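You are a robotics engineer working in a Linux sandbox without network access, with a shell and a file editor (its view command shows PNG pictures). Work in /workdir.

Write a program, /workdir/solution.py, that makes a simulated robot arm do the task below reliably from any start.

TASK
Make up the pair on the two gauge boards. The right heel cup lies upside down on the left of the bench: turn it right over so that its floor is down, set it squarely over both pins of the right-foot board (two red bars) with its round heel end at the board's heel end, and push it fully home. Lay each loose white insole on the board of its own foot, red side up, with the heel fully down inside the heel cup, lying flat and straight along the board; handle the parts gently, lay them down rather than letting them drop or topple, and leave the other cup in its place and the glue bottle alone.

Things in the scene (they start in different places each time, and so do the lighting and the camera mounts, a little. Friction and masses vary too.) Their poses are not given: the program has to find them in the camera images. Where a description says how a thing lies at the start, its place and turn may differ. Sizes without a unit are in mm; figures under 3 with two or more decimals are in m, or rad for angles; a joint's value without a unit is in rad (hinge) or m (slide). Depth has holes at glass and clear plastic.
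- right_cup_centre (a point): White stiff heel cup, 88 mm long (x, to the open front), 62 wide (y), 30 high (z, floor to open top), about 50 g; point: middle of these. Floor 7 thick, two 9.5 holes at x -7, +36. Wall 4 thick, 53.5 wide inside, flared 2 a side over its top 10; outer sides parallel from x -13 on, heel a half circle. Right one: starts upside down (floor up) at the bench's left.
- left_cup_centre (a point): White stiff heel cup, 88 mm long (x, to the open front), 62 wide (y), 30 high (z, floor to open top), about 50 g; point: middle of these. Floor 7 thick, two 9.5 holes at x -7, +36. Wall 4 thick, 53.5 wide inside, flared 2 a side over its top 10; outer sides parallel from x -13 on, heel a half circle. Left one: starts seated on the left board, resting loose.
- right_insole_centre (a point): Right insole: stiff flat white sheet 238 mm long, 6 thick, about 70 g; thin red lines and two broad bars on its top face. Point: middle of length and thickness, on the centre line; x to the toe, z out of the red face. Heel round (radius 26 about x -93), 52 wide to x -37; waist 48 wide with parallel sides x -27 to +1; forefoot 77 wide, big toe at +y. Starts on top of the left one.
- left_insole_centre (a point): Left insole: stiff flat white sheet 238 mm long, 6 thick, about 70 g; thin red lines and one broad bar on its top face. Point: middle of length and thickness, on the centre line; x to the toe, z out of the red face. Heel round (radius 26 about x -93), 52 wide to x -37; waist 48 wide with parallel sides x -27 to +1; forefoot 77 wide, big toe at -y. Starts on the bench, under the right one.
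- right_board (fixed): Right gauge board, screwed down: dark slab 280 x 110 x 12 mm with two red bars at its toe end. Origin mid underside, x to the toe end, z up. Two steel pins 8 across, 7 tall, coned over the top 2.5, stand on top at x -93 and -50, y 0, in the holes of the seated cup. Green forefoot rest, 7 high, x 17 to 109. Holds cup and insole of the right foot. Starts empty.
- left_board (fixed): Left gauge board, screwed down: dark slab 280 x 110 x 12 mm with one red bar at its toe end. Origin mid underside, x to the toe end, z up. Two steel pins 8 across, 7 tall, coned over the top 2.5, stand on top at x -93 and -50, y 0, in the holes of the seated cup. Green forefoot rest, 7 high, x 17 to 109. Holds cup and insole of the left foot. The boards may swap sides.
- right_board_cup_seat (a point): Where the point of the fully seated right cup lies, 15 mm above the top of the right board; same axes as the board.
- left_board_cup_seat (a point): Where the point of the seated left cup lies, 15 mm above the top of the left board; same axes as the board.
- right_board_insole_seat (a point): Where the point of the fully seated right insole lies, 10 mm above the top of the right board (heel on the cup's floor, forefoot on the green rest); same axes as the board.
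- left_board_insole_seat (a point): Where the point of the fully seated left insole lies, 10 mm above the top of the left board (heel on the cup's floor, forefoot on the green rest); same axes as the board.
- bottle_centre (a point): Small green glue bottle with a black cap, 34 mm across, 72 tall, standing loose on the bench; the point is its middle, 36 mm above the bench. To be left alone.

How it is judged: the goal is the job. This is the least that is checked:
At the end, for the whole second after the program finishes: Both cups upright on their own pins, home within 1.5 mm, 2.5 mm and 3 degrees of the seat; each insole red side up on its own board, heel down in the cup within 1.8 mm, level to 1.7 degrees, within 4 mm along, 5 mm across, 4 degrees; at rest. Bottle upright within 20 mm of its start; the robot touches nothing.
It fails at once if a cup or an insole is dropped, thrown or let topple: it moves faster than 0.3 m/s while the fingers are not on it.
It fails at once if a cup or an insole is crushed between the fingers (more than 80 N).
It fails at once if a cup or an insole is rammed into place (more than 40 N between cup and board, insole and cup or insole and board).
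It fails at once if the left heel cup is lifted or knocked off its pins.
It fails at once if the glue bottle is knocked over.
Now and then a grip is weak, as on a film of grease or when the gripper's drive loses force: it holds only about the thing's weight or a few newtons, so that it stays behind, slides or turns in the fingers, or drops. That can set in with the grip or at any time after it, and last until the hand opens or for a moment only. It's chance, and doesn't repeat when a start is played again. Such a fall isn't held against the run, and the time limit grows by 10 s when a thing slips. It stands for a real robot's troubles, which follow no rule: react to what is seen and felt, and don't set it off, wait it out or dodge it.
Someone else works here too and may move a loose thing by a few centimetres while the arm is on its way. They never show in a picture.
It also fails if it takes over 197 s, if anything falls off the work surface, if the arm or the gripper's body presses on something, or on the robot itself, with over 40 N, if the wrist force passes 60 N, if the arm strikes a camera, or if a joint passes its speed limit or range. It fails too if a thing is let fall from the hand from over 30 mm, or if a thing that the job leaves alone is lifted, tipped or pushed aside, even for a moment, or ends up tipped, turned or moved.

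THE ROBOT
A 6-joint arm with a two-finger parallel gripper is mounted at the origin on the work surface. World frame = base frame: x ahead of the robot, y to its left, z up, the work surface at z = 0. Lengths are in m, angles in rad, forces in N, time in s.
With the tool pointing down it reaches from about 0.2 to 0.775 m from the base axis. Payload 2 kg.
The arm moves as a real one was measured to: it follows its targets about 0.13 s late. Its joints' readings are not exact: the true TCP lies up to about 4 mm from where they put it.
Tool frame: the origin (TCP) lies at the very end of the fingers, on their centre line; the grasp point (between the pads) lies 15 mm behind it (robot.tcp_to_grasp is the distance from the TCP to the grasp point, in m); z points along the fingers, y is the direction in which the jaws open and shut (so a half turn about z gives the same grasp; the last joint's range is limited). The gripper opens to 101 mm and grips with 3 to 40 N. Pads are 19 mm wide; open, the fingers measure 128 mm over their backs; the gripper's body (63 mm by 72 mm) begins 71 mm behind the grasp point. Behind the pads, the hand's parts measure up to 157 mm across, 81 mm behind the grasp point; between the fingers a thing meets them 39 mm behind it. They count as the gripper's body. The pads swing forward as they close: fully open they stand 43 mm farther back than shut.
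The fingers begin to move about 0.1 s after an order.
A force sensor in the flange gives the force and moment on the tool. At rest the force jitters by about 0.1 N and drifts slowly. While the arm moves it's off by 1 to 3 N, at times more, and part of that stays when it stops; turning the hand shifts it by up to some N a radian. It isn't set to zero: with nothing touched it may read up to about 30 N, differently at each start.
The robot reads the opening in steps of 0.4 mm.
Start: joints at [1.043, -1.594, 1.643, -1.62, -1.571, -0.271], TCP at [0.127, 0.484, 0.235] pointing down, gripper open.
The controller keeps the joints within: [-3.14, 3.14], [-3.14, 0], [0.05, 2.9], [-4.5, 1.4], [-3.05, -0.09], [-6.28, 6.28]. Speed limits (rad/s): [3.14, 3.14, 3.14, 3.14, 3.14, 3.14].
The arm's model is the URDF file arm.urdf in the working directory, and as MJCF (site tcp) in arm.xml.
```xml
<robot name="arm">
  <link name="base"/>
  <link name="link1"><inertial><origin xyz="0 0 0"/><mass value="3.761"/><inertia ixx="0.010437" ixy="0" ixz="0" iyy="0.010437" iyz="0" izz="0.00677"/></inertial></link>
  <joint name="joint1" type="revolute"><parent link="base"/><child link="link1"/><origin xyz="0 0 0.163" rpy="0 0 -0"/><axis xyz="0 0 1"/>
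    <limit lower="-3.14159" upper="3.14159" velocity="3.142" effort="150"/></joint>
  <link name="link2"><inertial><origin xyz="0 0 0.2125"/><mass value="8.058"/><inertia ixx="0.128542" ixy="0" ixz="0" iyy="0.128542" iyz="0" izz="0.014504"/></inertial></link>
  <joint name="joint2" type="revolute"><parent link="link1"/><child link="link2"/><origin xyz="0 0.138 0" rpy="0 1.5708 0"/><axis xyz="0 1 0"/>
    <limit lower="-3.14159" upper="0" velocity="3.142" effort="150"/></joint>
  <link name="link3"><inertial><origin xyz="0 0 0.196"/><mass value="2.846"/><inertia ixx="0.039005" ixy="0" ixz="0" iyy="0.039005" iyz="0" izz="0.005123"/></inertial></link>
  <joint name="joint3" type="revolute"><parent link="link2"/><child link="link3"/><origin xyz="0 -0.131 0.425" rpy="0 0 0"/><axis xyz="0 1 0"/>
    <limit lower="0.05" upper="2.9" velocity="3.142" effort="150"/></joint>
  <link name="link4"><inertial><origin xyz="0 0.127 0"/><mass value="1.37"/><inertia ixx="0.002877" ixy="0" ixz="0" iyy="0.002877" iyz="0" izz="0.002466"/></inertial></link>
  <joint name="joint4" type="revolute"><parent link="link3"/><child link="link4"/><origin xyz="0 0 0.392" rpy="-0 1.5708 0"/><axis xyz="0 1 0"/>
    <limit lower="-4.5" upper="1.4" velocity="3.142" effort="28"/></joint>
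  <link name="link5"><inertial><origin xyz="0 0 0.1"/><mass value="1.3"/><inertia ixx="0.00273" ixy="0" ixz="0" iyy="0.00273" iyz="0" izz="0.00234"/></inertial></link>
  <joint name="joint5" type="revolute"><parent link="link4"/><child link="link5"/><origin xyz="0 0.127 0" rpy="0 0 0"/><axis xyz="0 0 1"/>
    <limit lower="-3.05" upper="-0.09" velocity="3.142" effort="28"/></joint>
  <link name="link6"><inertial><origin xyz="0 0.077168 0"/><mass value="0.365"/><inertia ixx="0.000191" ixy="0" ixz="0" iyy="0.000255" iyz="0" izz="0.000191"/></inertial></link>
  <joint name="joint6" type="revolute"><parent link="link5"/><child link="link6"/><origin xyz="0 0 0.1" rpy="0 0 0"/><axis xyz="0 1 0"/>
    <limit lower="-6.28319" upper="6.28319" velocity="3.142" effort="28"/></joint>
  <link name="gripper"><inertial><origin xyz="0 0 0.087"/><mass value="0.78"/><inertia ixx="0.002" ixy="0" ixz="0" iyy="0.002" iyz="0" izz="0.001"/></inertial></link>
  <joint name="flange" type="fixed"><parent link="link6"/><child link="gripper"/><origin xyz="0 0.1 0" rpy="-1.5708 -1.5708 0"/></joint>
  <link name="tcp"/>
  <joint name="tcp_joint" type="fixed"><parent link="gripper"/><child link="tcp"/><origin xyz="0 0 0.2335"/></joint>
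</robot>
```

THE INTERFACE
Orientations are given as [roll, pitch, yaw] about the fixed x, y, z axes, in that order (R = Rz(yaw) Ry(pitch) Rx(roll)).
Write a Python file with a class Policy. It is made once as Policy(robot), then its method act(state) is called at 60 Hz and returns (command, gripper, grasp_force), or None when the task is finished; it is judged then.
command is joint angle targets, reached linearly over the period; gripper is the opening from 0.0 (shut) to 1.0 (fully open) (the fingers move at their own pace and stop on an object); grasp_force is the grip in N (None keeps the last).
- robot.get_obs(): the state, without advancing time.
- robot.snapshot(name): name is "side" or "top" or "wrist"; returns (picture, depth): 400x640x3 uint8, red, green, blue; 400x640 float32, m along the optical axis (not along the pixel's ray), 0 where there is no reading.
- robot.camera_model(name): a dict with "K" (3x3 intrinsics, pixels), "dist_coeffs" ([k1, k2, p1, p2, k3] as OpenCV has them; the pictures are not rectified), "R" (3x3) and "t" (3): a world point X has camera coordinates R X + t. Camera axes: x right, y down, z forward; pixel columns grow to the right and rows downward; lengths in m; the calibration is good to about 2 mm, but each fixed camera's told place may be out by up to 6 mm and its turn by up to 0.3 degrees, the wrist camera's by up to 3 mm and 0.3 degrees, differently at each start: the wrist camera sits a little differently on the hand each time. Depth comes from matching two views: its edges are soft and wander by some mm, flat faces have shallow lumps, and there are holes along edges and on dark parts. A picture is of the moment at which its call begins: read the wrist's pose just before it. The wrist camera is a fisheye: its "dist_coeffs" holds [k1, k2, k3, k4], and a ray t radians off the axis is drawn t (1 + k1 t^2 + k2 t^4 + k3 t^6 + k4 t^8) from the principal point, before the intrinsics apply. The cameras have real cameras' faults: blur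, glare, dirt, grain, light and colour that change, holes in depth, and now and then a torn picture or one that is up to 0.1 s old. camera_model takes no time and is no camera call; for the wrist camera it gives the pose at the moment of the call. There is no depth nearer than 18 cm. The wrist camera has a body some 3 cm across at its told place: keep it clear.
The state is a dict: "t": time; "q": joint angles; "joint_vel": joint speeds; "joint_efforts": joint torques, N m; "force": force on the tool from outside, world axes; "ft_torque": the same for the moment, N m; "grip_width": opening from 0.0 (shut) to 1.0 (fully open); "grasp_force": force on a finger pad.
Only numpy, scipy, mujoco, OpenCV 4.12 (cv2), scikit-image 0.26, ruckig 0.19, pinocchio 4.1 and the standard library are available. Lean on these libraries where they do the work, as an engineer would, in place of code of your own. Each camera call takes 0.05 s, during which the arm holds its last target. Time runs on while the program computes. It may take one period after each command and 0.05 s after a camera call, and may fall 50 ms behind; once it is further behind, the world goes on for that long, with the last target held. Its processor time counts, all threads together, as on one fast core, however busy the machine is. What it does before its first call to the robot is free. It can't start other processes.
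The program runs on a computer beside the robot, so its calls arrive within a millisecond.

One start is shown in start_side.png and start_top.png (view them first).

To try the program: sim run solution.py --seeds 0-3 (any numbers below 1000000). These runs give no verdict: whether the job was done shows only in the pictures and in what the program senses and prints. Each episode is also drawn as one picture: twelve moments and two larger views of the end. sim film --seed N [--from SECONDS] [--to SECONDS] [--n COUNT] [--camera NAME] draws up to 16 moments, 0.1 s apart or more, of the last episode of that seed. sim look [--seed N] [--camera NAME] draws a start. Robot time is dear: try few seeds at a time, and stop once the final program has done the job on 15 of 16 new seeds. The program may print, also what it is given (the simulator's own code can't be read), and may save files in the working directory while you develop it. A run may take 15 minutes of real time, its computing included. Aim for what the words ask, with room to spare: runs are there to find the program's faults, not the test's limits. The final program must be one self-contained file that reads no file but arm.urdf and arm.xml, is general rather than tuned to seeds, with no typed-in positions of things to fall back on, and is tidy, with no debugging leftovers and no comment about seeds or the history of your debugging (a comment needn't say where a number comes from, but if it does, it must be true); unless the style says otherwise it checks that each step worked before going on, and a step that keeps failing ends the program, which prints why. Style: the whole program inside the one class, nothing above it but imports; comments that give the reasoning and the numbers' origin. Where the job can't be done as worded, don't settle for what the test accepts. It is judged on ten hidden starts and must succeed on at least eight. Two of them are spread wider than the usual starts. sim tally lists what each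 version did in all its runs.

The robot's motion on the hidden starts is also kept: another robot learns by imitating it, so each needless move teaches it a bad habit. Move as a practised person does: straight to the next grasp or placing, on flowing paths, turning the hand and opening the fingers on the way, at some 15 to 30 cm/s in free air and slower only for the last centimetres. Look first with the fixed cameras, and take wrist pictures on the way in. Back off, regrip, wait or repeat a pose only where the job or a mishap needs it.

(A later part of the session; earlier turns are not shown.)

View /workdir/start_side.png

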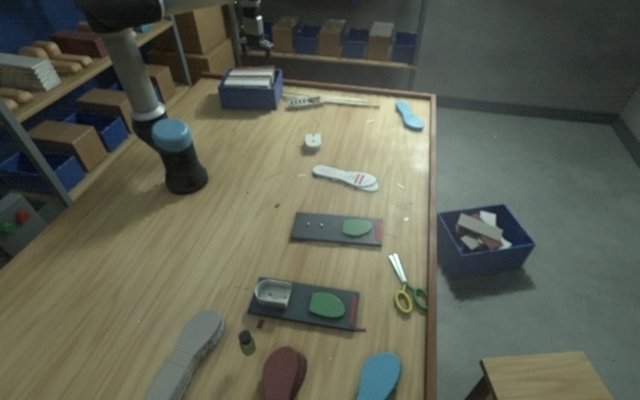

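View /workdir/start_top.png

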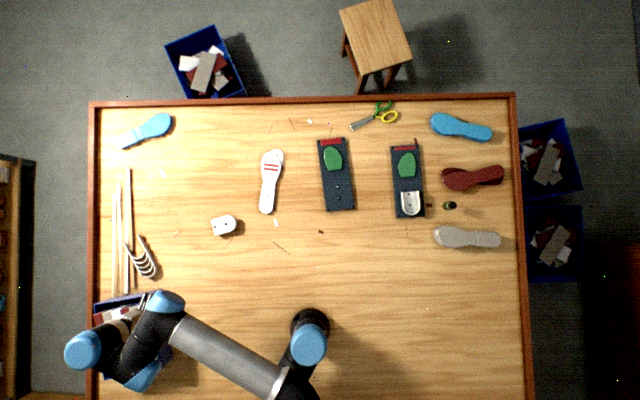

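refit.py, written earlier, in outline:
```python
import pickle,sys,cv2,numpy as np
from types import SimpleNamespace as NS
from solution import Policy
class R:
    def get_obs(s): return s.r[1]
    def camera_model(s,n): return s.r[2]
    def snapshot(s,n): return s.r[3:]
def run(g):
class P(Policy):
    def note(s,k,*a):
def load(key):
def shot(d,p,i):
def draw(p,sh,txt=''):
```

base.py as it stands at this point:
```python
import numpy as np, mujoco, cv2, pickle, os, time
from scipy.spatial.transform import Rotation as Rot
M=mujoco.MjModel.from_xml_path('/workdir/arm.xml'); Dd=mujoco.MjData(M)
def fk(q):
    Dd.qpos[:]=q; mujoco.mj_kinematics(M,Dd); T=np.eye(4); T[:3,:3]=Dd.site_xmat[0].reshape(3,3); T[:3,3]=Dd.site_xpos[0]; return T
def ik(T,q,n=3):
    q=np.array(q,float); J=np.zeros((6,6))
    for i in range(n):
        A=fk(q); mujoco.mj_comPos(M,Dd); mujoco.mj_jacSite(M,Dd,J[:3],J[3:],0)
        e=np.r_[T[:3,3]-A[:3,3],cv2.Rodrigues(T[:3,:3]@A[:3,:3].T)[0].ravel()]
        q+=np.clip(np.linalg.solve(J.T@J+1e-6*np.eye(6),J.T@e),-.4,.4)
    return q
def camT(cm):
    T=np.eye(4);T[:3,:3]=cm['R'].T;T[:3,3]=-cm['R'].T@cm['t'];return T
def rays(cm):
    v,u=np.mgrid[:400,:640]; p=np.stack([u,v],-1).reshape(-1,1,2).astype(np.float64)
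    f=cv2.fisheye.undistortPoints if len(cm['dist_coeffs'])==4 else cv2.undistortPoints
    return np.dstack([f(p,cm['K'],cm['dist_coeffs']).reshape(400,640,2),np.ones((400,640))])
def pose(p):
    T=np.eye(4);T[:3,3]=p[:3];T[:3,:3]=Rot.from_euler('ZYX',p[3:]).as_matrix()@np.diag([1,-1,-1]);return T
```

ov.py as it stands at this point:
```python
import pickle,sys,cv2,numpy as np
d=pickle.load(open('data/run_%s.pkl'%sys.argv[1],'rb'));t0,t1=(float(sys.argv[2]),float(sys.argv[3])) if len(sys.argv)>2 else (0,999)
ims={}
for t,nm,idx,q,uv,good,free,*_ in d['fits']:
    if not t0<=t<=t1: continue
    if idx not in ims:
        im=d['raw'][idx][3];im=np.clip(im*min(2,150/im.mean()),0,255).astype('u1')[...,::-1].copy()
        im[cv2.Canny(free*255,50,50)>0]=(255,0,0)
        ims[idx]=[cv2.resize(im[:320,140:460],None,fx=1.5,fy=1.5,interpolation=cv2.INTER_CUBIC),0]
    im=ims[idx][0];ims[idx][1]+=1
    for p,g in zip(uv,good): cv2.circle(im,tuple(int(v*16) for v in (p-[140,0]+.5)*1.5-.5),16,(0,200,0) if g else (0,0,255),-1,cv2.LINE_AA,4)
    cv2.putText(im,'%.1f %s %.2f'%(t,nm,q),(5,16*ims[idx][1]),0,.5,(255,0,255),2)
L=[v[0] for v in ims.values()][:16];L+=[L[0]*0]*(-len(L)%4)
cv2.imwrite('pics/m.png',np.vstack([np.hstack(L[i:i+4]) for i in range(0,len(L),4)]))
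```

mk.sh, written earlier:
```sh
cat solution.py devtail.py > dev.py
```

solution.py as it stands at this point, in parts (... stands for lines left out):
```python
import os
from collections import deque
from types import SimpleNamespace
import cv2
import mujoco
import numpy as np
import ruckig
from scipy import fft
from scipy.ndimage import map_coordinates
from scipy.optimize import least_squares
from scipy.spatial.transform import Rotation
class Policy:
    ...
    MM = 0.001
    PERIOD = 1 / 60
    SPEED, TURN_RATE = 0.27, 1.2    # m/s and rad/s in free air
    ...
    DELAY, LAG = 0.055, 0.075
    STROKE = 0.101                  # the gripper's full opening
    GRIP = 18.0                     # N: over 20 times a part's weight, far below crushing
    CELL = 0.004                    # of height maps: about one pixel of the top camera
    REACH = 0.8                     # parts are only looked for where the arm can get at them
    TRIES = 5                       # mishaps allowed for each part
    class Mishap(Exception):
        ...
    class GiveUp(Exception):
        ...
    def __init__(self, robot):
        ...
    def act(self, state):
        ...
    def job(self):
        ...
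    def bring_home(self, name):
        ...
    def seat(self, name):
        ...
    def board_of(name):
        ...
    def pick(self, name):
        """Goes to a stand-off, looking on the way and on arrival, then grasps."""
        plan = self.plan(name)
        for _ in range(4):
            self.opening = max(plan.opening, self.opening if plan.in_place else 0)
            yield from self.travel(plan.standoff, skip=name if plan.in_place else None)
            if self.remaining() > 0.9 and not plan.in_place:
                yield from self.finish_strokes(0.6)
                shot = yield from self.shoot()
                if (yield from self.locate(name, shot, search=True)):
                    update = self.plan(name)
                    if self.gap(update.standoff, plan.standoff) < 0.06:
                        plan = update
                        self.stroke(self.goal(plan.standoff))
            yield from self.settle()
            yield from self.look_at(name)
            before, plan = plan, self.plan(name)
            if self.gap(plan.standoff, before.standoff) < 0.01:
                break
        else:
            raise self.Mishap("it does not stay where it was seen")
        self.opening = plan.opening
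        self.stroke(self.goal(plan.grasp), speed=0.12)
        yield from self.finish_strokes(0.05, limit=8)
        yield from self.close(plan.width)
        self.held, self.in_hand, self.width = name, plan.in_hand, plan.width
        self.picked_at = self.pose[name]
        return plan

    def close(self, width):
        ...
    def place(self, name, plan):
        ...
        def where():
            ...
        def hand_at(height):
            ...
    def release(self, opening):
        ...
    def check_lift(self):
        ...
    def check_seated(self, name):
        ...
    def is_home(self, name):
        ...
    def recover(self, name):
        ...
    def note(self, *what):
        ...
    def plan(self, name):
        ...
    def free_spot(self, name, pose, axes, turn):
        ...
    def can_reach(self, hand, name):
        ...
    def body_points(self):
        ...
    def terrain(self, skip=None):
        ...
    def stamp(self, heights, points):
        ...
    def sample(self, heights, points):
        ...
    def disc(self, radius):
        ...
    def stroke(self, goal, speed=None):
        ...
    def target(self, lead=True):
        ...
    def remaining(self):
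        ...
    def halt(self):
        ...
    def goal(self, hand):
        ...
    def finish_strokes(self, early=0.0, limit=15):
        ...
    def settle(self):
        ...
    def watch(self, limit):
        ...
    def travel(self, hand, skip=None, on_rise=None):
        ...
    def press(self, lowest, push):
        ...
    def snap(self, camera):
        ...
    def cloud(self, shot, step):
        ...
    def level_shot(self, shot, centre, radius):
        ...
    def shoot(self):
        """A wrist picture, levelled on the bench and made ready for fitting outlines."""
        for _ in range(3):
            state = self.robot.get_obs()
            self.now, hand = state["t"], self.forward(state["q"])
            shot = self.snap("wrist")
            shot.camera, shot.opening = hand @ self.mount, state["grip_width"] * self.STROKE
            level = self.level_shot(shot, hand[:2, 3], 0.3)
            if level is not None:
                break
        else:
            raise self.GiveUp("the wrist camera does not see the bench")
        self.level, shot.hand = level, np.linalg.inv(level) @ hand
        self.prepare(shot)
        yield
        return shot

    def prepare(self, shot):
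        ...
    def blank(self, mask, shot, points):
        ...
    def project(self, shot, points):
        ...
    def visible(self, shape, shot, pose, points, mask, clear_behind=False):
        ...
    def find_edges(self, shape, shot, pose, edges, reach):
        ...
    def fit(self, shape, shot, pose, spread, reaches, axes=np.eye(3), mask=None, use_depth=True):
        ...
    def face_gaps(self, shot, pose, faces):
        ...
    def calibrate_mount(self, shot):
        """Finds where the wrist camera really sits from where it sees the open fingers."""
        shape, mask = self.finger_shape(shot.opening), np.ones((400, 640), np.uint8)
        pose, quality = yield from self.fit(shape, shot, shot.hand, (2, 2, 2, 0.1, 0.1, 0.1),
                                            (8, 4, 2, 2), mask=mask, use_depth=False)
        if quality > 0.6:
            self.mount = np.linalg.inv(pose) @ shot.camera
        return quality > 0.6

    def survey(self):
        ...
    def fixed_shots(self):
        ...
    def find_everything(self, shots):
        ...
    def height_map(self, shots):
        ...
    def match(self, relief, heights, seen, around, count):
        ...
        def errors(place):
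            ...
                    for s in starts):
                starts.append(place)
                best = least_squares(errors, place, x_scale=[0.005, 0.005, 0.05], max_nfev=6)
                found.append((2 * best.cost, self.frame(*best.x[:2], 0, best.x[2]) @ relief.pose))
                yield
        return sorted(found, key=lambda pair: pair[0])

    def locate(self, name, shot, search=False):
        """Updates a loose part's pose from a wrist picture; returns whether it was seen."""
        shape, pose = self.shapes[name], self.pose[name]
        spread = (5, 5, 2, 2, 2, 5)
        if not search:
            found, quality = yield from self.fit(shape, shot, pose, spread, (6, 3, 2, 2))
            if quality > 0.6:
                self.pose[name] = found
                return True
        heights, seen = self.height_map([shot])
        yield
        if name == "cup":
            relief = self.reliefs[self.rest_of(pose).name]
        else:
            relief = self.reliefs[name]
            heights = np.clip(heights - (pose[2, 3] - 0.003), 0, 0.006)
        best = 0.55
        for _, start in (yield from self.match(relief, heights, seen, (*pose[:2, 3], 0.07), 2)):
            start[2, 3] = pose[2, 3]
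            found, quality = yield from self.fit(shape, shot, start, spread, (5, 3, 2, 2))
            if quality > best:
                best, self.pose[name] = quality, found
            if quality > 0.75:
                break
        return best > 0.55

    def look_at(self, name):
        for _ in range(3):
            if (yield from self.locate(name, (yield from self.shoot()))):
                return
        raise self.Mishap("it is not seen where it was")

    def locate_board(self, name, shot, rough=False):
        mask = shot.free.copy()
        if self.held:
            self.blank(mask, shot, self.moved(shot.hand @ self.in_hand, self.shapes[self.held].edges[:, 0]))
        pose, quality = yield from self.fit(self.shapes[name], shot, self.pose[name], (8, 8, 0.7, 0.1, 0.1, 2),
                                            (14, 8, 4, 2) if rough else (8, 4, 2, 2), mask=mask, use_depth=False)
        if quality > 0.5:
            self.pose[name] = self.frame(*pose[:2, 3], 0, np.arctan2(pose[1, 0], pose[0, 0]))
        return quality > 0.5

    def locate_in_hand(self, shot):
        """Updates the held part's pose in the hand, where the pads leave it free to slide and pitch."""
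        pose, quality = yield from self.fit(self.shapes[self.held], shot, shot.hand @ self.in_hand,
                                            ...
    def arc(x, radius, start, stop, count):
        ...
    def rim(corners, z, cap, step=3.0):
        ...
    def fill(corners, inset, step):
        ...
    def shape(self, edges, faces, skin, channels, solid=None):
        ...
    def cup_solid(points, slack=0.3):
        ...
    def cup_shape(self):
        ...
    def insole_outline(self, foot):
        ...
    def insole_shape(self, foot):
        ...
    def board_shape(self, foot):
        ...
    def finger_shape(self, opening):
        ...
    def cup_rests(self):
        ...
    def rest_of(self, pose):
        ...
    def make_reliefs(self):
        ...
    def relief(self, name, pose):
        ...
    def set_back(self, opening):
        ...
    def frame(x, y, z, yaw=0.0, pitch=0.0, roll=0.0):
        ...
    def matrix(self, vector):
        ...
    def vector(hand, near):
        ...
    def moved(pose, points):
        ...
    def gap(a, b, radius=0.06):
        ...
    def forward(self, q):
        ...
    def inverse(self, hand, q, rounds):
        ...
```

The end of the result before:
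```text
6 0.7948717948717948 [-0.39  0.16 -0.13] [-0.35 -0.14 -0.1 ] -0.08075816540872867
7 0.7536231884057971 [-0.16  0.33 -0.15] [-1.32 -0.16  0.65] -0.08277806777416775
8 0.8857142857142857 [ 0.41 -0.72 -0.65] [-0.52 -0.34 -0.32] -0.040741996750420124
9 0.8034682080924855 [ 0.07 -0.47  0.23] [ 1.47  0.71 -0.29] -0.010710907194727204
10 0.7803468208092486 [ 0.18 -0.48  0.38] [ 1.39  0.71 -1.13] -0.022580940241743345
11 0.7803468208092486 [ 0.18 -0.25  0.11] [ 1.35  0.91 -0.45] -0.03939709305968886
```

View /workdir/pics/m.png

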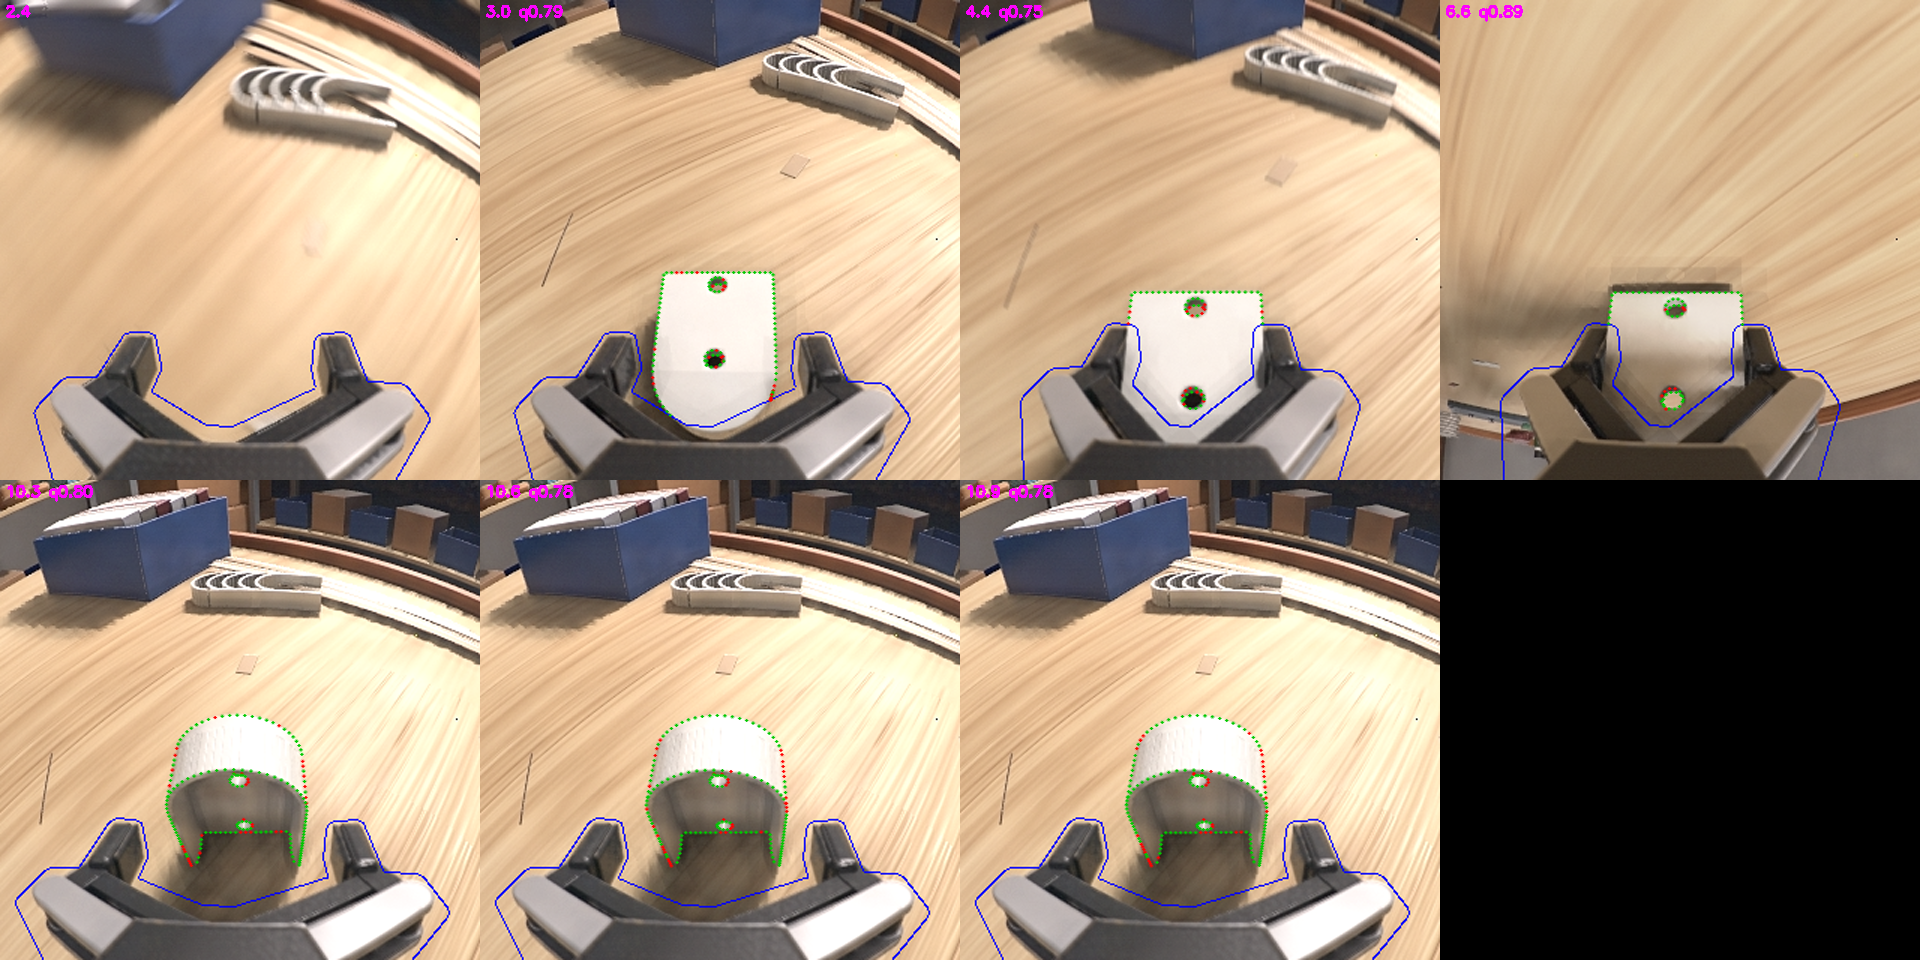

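```bash
cd /workdir; sh mk.sh; cat dev.py > probe.py; cat >> probe.py <<'E'
_Dev=Policy
class Policy(_Dev):
    VERB=False
    def job(s):
        s.joints, s.sent = np.array(s.state["q"]), s.now
        s.aim = s.vector(s.hand, np.zeros(6))
        yield from s.survey()
        for k in range(2): yield from s.shoot()
        s.opening=.060; b=s.set_back(.06)
        s.stroke(np.array([.33,.25,.033-b,2.6,0,0])); yield from s.settle()
        for i in range(10): yield
        sh=yield from s.shoot(); z0=s.goal(s.matrix([.33,.25,-s.set_back(sh.opening),2.6,0,0]))[2]
        yield from s.shoot()
        s.stroke(np.array([.33,.25,z0+.005,2.6,0,0]),speed=.08); yield from s.settle()
        for i in range(10): yield
        f0=s.state['force'][2]
        while s.state['force'][2]-f0<2.5: s.aim[2]-=.003/60; yield
        z=s.hand[2,3]; s.aim[2]=z+.003; print('TOUCH',(z-z0)*1e3,'fk',(z+b)*1e3,s.mount[:3,3]*1e3)
        pickle.dump((s.raw,s.state),open('/workdir/data/touch_%d.pkl'%os.getpid(),'wb'))
        for i in range(10): yield
E
sim run probe.py --seeds 12-19 | grep -E "seed|TOUCH|Stop|Error"; rm data/run_*
```

```text
seed 12: ran (6.77 s, 0.05 s of it while the program computed)
    TOUCH 1.9727403818515838 fk -0.3898593154714365 [  87.16   16.2  -169.7 ]
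seed 13: ran (6.8 s, 0.05 s of it while the program computed)
    TOUCH 1.913554810984902 fk -0.39656070137241217 [  88.26   14.35 -170.47]
seed 14: ran (6.77 s, 0.06 s of it while the program computed)
    TOUCH 1.8169909227330887 fk -0.37929091115456237 [  89.6    15.2  -170.83]
seed 15: ran (6.52 s, 0.07 s of it while the program computed)
    TOUCH 2.638868838453495 fk -0.3827584741797514 [  87.71   18.65 -169.73]
seed 16: ran (7.02 s, 0.12 s of it while the program computed)
    TOUCH 1.4341270823664056 fk -0.38750350801271605 [  89.68   16.39 -169.75]
seed 17: ran (6.79 s, 0.07 s of it while the program computed)
    TOUCH 1.9687504797331785 fk -0.43302286499537557 [  86.37   16.07 -170.01]
seed 18: ran (6.59 s, 0.06 s of it while the program computed)
    TOUCH 2.3719887498183554 fk -0.4165852867619897 [  89.82   15.5  -169.21]
seed 19: ran (6.35 s, 0.07 s of it while the program computed)
    TOUCH 3.3489616175789436 fk -0.37929083113068596 [  89.2    17.38 -171.45]
seed 12 drawn, picture: /workdir/pics/film_22_12.png
seed 13 drawn, picture: /workdir/pics/film_22_13.png
seed 14 drawn, picture: /workdir/pics/film_22_14.png
seed 15 drawn, picture: /workdir/pics/film_22_15.png
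seed 16 drawn, picture: /workdir/pics/film_22_16.png
seed 17 drawn, picture: /workdir/pics/film_22_17.png
seed 18 drawn, picture: /workdir/pics/film_22_18.png
seed 19 drawn, picture: /workdir/pics/film_22_19.png
```

```bash
cd /workdir; cat > fing.py <<'E'
from refit import *
import glob
from base import camT
p=P(R());p.now=0
rows=[]
for f in sorted(glob.glob('data/touch_*')):
    raw,st=pickle.load(open(f,'rb'));d={'raw':raw};idx=[i for i,r in enumerate(raw) if r[0]=='wrist']
    nom=np.linalg.inv(p.forward(raw[0][1]['q']))@camT(raw[0][2]);ms=[];qs=[]
    for i in idx:
        p.mount=nom.copy();sh=shot(d,p,i);run(p.calibrate_mount(sh));ms.append(p.mount);qs.append(p.last[3])
    M=np.array([m[:3,3]-nom[:3,3] for m in ms])*1e3
    def err(m,i):
        p.mount=m;sh=shot(d,p,i);return (p.forward(st['q'])[2,3]+.00004-(p.level@np.linalg.inv(p.level)@p.level@p.matrix([.33,.25,-p.set_back(sh.opening),2.6,0,0]))[2,3])*1e3
    e=np.array([err(m,idx[-1]) for m in ms]);e0=np.array([err(nom,i) for i in idx[-2:]])
    print('mean',M[:-2].mean(0),M[-2:].mean(0),'z',M[:,2],'err',e,'nom',e0,'q%.2f'%min(qs));rows.append(np.r_[M[:-2].mean(0),M[-2:].mean(0),e[:-2].mean(),e[-2:].mean(),e0.mean()])
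rows=np.array(rows);print(rows.mean(0),rows.std(0))
E
python fing.py
```

```text
mean [-0.64  0.5   4.38] [-0.51  0.4   4.08] z [4.38 4.33 4.31 4.43 4.43 4.02 4.13] err [2.05 2.   1.97 2.09 2.1  1.68 1.8 ] nom [-2.33 -2.35] q0.79
mean [ 0.45 -1.34  3.57] [ 0.63 -1.46  3.49] z [3.58 3.59 3.57 3.55 3.56 3.52 3.46] err [1.91 1.92 1.9  1.88 1.89 1.85 1.79] nom [-1.64 -1.67] q0.82
mean [ 1.85 -0.48  3.13] [ 1.94 -0.53  3.05] z [3.1  3.18 3.04 3.12 3.2  3.11 2.98] err [1.78 1.87 1.72 1.81 1.88 1.79 1.66] nom [-1.34 -1.33] q0.79
mean [-0.1   2.98  4.37] [0.17 2.88 4.19] z [4.41 4.3  4.4  4.37 4.37 4.26 4.13] err [2.81 2.7  2.8  2.77 2.77 2.64 2.52] nom [-1.65 -1.63] q0.78
mean [1.88 0.69 4.3 ] [2.07 0.56 4.2 ] z [4.33 4.31 4.27 4.3  4.3  4.18 4.22] err [1.49 1.47 1.43 1.46 1.47 1.34 1.39] nom [-2.84 -2.84] q0.82
mean [-1.43  0.39  4.02] [-1.07  0.51  3.79] z [3.99 4.04 4.06 3.92 4.07 3.85 3.72] err [1.95 2.01 2.02 1.88 2.04 1.8  1.67] nom [-2.05 -2.05] q0.79
mean [ 2.04 -0.2   4.77] [ 2.22 -0.32  4.49] z [4.78 4.8  4.74 4.78 4.76 4.49 4.48] err [2.39 2.41 2.35 2.39 2.36 2.09 2.08] nom [-2.4 -2.4] q0.82
mean [1.4  1.7  2.56] [0.98 1.69 3.17] z [2.54 2.59 2.53 2.56 2.58 3.07 3.28] err [3.32 3.37 3.31 3.34 3.36 3.85 4.05] nom [0.79 0.77] q0.82
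[ 0.68  0.53  3.89  0.8   0.47  3.81  2.21  2.13 -1.69] [1.23 1.25 0.7  1.15 1.26 0.49 0.56 0.76 1.04]
```

```bash
cd /workdir; cat > ed.py <<'E'
s=open('solution.py').read()
def rep(a,b):
    global s
    assert s.count(a)==1,(s.count(a),a)
    s=s.replace(a,b)
def between(a,b,new):
    global s
    i=s.index(a);j=s.index(b,i);s=s[:i]+new+s[j:]
def save(): open('solution.py','w').write(s)
E
python - <<'E'
exec(open('ed.py').read())
rep('''            self.mount = np.linalg.inv(pose) @ shot.camera
''','''            # The sharp-cornered finger model reads this much off; that is its mean over many starts.
            self.mount = self.frame(-0.0007, 0, -0.0035) @ np.linalg.inv(pose) @ shot.camera
''')
rep('''            shot = self.snap("wrist")
            shot.camera,''','''            shot = self.snap("wrist")
            shot.depth = shot.depth * np.float32(1.007)     # touching the bench showed it reads this short
            shot.camera,''')
rep('''            if self.remaining() > 0.9 and not plan.in_place:
                yield from self.finish_strokes(0.6)
''','''            # The tilted hand hides the cup until it arrives; an insole comes into view earlier.
            if self.remaining() > 0.9 and name != "cup":
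                yield from self.finish_strokes(0.55)
''')
between('''    def locate(self, name''','''    def look_at''','''    def locate(self, name, shot, search=False):
        """Updates a loose part's pose from a wrist picture; returns whether it was seen."""
        pose = self.pose[name]
        if not search:
            found, quality = yield from self.fit_lying(name, shot, pose)
            if quality > 0.6:
                self.pose[name] = found
                return True
        heights, seen = self.height_map([shot])
        yield
        if name == "cup":
            relief = self.reliefs[self.rest_of(pose).name]
        else:
            relief = self.reliefs[name]
            heights = np.clip(heights - (pose[2, 3] - 0.003), 0, 0.006)
        best = 0.55
        for _, start in (yield from self.match(relief, heights, seen, (*pose[:2, 3], 0.07), 2)):
            start[2, 3] = pose[2, 3]
            found, quality = yield from self.fit_lying(name, shot, start)
            if quality > best:
                best, self.pose[name] = quality, found
            if quality > 0.75:
                break
        return best > 0.55

    def fit_lying(self, name, shot, pose):
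        """Fits a loose part freely, and then, if it is nearly level, as lying flat."""
        shape = self.shapes[name]
        pose, quality = yield from self.fit(shape, shot, pose, (5, 5, 2, 2, 2, 5), (6, 3, 2))
        axes = self.rest_of(pose).axes if name == "cup" else np.eye(4)
        lying = pose @ axes
        if quality > 0.4 and lying[2, 2] > np.cos(np.radians(3 if name == "cup" else 1)):
            pose = self.frame(*pose[:3, 3], np.arctan2(lying[1, 0], lying[0, 0])) @ axes.T
            bottom = self.moved(pose, shape.edges[:, 0])[:, 2].min()
            on_bench = name == "cup" and bottom < 0.003
            pose[2, 3] -= bottom * on_bench
            pose, quality = yield from self.fit(shape, shot, pose, (2, 2, 0.2 if on_bench else 2, 0.05, 0.05, 2), (2, 2))
        return pose, quality

''')
save()
E
sh mk.sh; sim run dev.py --seeds 0-0
```

```text
seed 0: ran (34.28 s, 0.05 s of it while the program computed)
  peaks (forces smoothed over 0.04 s; joint_speed as a share of its limit): {'wrist_N': 8.32, 'joint_speed': 0.55}
  printed:
    0.18 fit fingers q0.71 n80 [ 0.13 -2.38  3.9 ] [0.02 0.06 0.09] sw-0.08 z238.8 lv0.1
    match left board [657  17]; match right board [ 487 -271]; match cup [482 356]; 
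    0.73 fit cup q0.82 n140 [-8.66  4.69  0.1 ] [-0.03  0.46 -3.64] sw0.04 z15.1 lv-0.3
    0.77 fit cup q0.79 n140 [ 0.17 -0.08  0.07] [0.   0.   0.11] sw-0.02 z15.1 lv-0.3
    3.03 fit cup q0.84 n110 [ 4.09 -3.79  0.19] [ 0.1   0.5  -0.54] sw0.05 z15.3 lv-1.0
    3.07 fit cup q0.80 n112 [-0.05  0.    0.17] [0.   0.01 0.04] sw0.12 z15.2 lv-1.0
    4.40 fit cup q0.71 n70 [-0.07  0.24  0.52] [0.31 0.41 0.29] sw-0.09 z21.9 lv-0.8
    6.62 fit cup q0.76 n70 [-0.1  -0.21  0.24] [ 0.4  -0.01 -0.42] sw-0.04 z52.4 lv-0.2
    8.03 pressed 0.9390400514484257
    10.40 fit cup q0.77 n173 [ 4.18 -1.68  1.17] [0.09 0.15 0.45] sw0.09 z44.7 lv-1.0
    10.43 fit cup q0.81 n173 [-0.2   0.2   0.19] [0.   0.   0.06] sw0.13 z44.2 lv-1.0
    11.55 fit cup q0.74 n101 [ 0.01 -0.15  0.62] [0.03 0.05 0.11] sw0.05 z46.3 lv-0.9
    14.27 fit right board q0.44 n101 [2.67 2.17 0.01] [-0.    0.    0.56] sw-0.00 z0.0 lv1.7
    14.88 fit cup q0.82 n100 [ 0.05  0.03 -0.01] [ 0.02 -0.15  0.05] sw0.07 z41.6 lv2.1
    14.95 fit right board q0.84 n100 [ 2.87 -1.27 -0.8 ] [ 0.02 -0.03  0.46] sw-0.11 z-0.8 lv2.1
    17.32 pressed 0.4765510145710201
    18.15 fit right board q0.63 n165 [-1.07 -0.38 -0.31] [ 0.   -0.01  0.16] sw-0.06 z-0.3 lv5.6
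    18.20 fit cup q0.57 n174 [ 1.16  0.08 -0.05] [-0.47 -1.17 -0.22] sw0.13 z27.0 lv5.6
    18.23 fit cup q0.56 n173 [-0.31  0.02  0.21] [-0.   -0.    0.11] sw0.12 z27.2 lv5.6
    18.35 fit cup q0.03 n143 [-0.92 -0.83  0.66] [ 0.   -0.33  0.24] sw0.01 z27.7 lv5.6
    18.40 fit cup q0.05 n168 [-0.26  2.29  0.4 ] [ 0.57 -0.84 -2.07] sw0.01 z27.4 lv5.6
    18.60 fit right board q0.72 n178 [ 1.22  0.14 -0.66] [ 0.02 -0.01 -0.13] sw-0.13 z-0.7 lv2.0
    18.65 fit cup q0.82 n174 [ 0.36 -0.38  0.3 ] [-0.43 -0.21 -0.04] sw0.06 z27.3 lv2.0
    18.68 fit cup q0.82 n174 [0.   0.03 0.04] [-0.01 -0.01  0.03] sw0.09 z27.3 lv2.0
    18.68 home [ 0.34 -0.37  0.34] [-0.01 -0.01 -0.01]
    21.03 fit right insole q0.38 n82 [-5.64 -2.81 -0.31] [ 0.14  0.28 -2.43] sw0.00 z8.7 lv0.1
    21.08 fit right insole q0.28 n79 [-4.03  3.09 -0.3 ] [0.18 0.23 2.17] sw0.01 z8.7 lv0.1
    21.57 fit right insole q0.94 n108 [-1.46  1.33  0.14] [-0.5   0.28  0.1 ] sw0.06 z9.1 lv0.3
    21.60 fit right insole q0.92 n108 [0.01 0.02 0.08] [-0.    0.    0.03] sw0.08 z9.2 lv0.3
    22.90 fit right insole q0.89 n70 [-0.17 -0.18  0.09] [ 0.04  0.28 -0.18] sw0.07 z22.7 lv0.3
    24.93 fit right board q0.34 n127 [ 1.19 -5.76  0.03] [-0.    0.01  0.51] sw0.01 z0.0 lv0.2
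    25.53 fit right insole q0.99 n70 [0.18 0.16 0.04] [-0.03 -0.07 -0.  ] sw0.04 z52.7 lv0.3
    25.60 fit right board q0.78 n130 [ 1.13  0.67 -0.92] [ 0.01 -0.04  0.21] sw-0.25 z-0.9 lv0.3
    26.97 pressed 0.593470408821609
    27.80 fit right board q0.76 n125 [ 0.05 -0.18 -0.28] [ 0.   -0.01  0.01] sw-0.08 z-0.3 lv0.2
    27.85 fit right insole q0.53 n113 [0.54 0.15 0.07] [-0.92 -0.09  0.19] sw0.19 z22.1 lv0.2
    27.88 fit right insole q0.54 n114 [0.02 0.04 0.04] [-0.   -0.01  0.03] sw0.22 z22.1 lv0.2
    28.00 fit right insole q0.18 n125 [-3.65  1.18  0.15] [0.11 0.04 1.17] sw-0.01 z22.1 lv0.2
    28.05 fit right insole q0.19 n113 [0.08 1.77 0.21] [-0.2   0.04  0.78] sw0.06 z22.2 lv0.2
    28.25 fit right board q0.86 n126 [ 0.22  0.03 -0.7 ] [ 0.01 -0.04 -0.1 ] sw-0.21 z-0.7 lv0.2
    28.30 fit right insole q0.68 n117 [0.41 0.06 0.04] [-0.68 -0.09  0.06] sw0.07 z22.0 lv0.2
    28.33 fit right insole q0.66 n117 [0.05 0.   0.02] [-0.   -0.    0.01] sw0.08 z22.1 lv0.2
    28.33 home [0.46 0.04 0.06] [-0.   -0.    0.07]
    30.58 fit left insole q0.29 n115 [ 0.14 -1.29  0.03] [ 0.15 -0.01 -1.67] sw0.03 z3.0 lv0.1
    30.63 fit left insole q0.16 n76 [-1.25 -0.61 -0.6 ] [ 0.29  0.33 -0.85] sw0.01 z2.4 lv0.1
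    31.13 fit left insole q0.82 n102 [11.5 -7.2  0.1] [ 0.07 -0.25 -3.24] sw0.07 z3.1 lv0.2
    31.17 fit left insole q0.95 n101 [ 0.1  -0.05  0.03] [-0.   -0.   -0.04] sw0.05 z3.1 lv0.2
    31.82 fit left insole q0.94 n108 [-0.03 -0.28 -0.1 ] [-0.56  0.06 -0.  ] sw0.09 z3.0 lv0.3
    31.85 fit left insole q0.94 n108 [ 0.01 -0.01 -0.01] [-0.   -0.01 -0.  ] sw0.09 z3.0 lv0.3
    32.9 s, left insole: it slipped out of the fingers
    Stopped: no recovery
    saved 49_-27
seed 0 drawn, picture: /workdir/pics/film_23_0.png
1 run
```

```bash
cd /workdir; python ov.py 49_-27 11 40; cat > tr.py <<'E'
import pickle,sys,numpy as np
from base import fk
d=pickle.load(open('data/run_%s.pkl'%sys.argv[1],'rb'));a=list(map(float,sys.argv[2:]))
np.set_printoptions(precision=1,suppress=True,floatmode='fixed')
for t0,t1,k in zip(a[::3],a[1::3],a[2::3]):
    L=[l for l in d['log'] if t0<l[0]['t']<t1];f0=L[0][0]['force'];p0=fk(L[0][0]['q'])[:3,3]*[1,1,0]
    for st,q,o,h in L[::int(k)]: print('%.2f w%.1f g%.1f'%(st['t'],st['grip_width']*101,st['grasp_force']),st['force']-f0,'%.2f %.2f %.2f'%tuple((fk(st['q'])[:3,3]-p0)*1e3))
    print()
E
python tr.py 49_-27 32.3 33 2 15.5 17.5 4 26.1 27.2 3
```

View /workdir/pics/m.png

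```text
32.32 w60.1 g0.0 [0.0 0.0 0.0] 0.00 0.00 -1.76
32.35 w60.1 g0.0 [-0.9  0.6  0.5] 0.05 -0.05 -3.29
32.38 w60.1 g0.0 [0.1 0.6 1.2] -0.03 -0.08 -4.32
32.42 w60.1 g0.0 [-0.2  0.9  1.2] -0.07 -0.03 -4.87
32.45 w60.1 g0.0 [-0.1  0.7  0.8] -0.03 -0.05 -5.05
32.48 w60.1 g0.0 [-0.3  1.0  1.4] 0.09 -0.05 -4.95
32.52 w56.8 g0.0 [-0.2  0.8  0.8] 0.07 -0.03 -4.95
32.55 w52.8 g0.0 [-0.1  0.5  0.9] 0.08 0.01 -4.86
32.58 w48.8 g0.0 [-0.0  0.8  1.0] 0.12 -0.01 -4.81
32.62 w46.9 g17.6 [-0.2  0.2  3.7] 0.26 0.02 -4.53
32.65 w46.9 g17.5 [-0.7  0.0  3.9] 0.31 0.01 -4.53
32.68 w46.9 g17.5 [-0.8  0.0  4.0] 0.29 0.02 -4.54
32.72 w46.9 g17.5 [-0.9  0.2  3.7] 0.27 0.02 -4.53
32.75 w46.9 g17.5 [-0.3  0.1  3.6] 0.30 -0.03 -4.50
32.78 w47.3 g13.9 [-0.7 -0.1  1.2] 0.23 0.00 -4.48
32.82 w47.7 g7.7 [-0.7  0.1  0.6] 0.06 -0.02 -4.33
32.85 w47.7 g6.3 [-1.2  0.1 -0.1] -0.03 -0.01 -3.77
32.88 w47.7 g4.8 [-0.0  0.2 -0.1] -0.09 -0.01 -2.66
32.92 w45.8 g0.1 [ 0.0 -0.2  0.3] -0.12 0.01 -0.84

15.52 w61.6 g24.4 [0.0 0.0 0.0] 0.00 0.00 20.90
15.58 w61.6 g24.4 [ 0.7 -0.1 -0.2] 0.02 0.00 20.63
15.65 w61.6 g24.4 [ 1.4 -0.1 -0.3] 0.00 -0.01 20.27
15.72 w61.6 g24.4 [1.5 0.7 0.1] 0.03 -0.03 19.93
15.78 w61.6 g24.4 [ 1.3  0.8 -0.2] 0.01 -0.01 19.52
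15.85 w61.6 g24.4 [0.6 0.6 0.0] 0.02 -0.01 19.12
15.92 w61.6 g24.4 [ 0.7  0.8 -0.3] 0.00 -0.01 18.71
15.98 w61.6 g24.4 [ 0.8  1.1 -0.1] 0.03 -0.03 18.32
16.05 w61.6 g24.4 [ 0.5  0.5 -0.0] 0.00 -0.03 17.91
16.12 w61.6 g24.4 [0.8 0.8 0.0] -0.00 -0.01 17.50
16.18 w61.6 g24.4 [0.6 0.4 0.0] -0.01 -0.02 17.11
16.25 w61.6 g24.4 [ 0.2 -0.1  1.0] -0.01 -0.08 16.73
16.32 w61.6 g24.4 [-0.5 -0.1  0.5] -0.04 -0.09 16.29
16.38 w61.6 g24.4 [-1.0 -0.6  0.6] -0.06 -0.17 15.93
16.45 w61.6 g24.4 [-0.7 -0.5  0.2] -0.07 -0.14 15.51
16.52 w61.6 g24.4 [-0.5 -0.1  0.5] -0.11 -0.13 15.07
16.58 w61.6 g24.4 [-0.5 -0.3  0.3] -0.08 -0.17 14.73
16.65 w61.6 g24.4 [-0.7 -0.2  0.3] -0.12 -0.16 14.28
16.72 w61.6 g24.5 [-1.0  0.3  0.2] -0.09 -0.15 13.90
16.78 w61.6 g24.5 [-0.9 -0.5  0.0] -0.11 -0.20 13.51
16.85 w61.6 g24.5 [-0.7 -0.3  0.5] -0.12 -0.20 13.10
16.92 w61.6 g24.5 [-0.5 -0.8  0.3] -0.10 -0.20 12.71
16.98 w61.6 g24.7 [-1.6 -0.5  2.1] -0.11 -0.18 12.30
17.05 w61.6 g25.3 [-4.5  0.2  8.4] 0.04 -0.42 12.22
17.12 w61.6 g24.8 [-1.7 -0.7  4.1] 0.01 -0.45 12.22
17.18 w61.6 g24.7 [-1.1 -1.3  2.9] -0.05 -0.45 12.21
17.25 w61.6 g24.8 [-2.3 -0.8  4.1] -0.05 -0.47 12.22
17.32 w61.6 g25.0 [-3.0 -0.4  6.2] -0.04 -0.46 12.19
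17.38 w61.6 g25.2 [-3.7  0.1  7.8] -0.00 -0.49 12.22
17.45 w64.5 g0.0 [ 0.2 -0.1  0.8] -0.07 -0.27 12.01

26.12 w46.9 g17.9 [0.0 0.0 0.0] 0.00 0.00 24.30
26.17 w46.9 g17.9 [-0.5  0.9 -1.4] -0.04 0.05 20.74
26.22 w46.9 g17.9 [-1.2  1.2 -1.7] -0.05 0.13 18.17
26.27 w46.9 g17.9 [-0.8  1.0 -1.1] -0.06 0.11 16.75
26.32 w46.9 g17.9 [-0.8  0.7 -0.8] -0.09 0.12 16.21
26.37 w46.9 g17.9 [-0.8  0.5 -0.4] -0.01 0.04 16.10
26.42 w46.9 g17.9 [-0.7  0.6 -0.4] 0.02 0.04 15.95
26.47 w46.9 g17.9 [-0.4  0.6 -0.2] 0.03 0.03 15.74
26.52 w46.9 g17.9 [-1.0  1.1 -0.2] 0.04 0.03 15.47
26.57 w46.9 g17.9 [-0.8  0.6 -0.2] 0.06 -0.02 15.23
26.62 w46.9 g17.9 [-1.1  0.7 -0.5] 0.06 0.02 14.92
26.67 w46.9 g18.2 [-1.3  1.5  3.0] 0.04 0.01 14.61
26.72 w46.9 g18.4 [-1.7  1.5  5.4] 0.19 -0.13 14.61
26.77 w46.9 g18.2 [-1.1  0.9  3.2] 0.22 -0.17 14.63
26.82 w46.9 g18.1 [-0.7  0.6  2.5] 0.19 -0.17 14.66
26.87 w46.9 g18.1 [-0.9  0.5  2.1] 0.19 -0.15 14.63
26.92 w46.9 g18.1 [-0.8  0.6  2.3] 0.19 -0.17 14.64
26.97 w46.9 g18.1 [-1.1  0.9  2.7] 0.22 -0.14 14.63
27.02 w46.9 g18.2 [-0.9  0.7  3.4] 0.22 -0.15 14.64
27.07 w46.9 g18.2 [-1.2  0.8  3.2] 0.21 -0.18 14.63
27.12 w52.1 g0.0 [-0.5  0.9  0.1] 0.09 -0.05 14.47
27.17 w58.3 g0.0 [-0.7  0.7  0.5] 0.09 -0.00 14.42
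```

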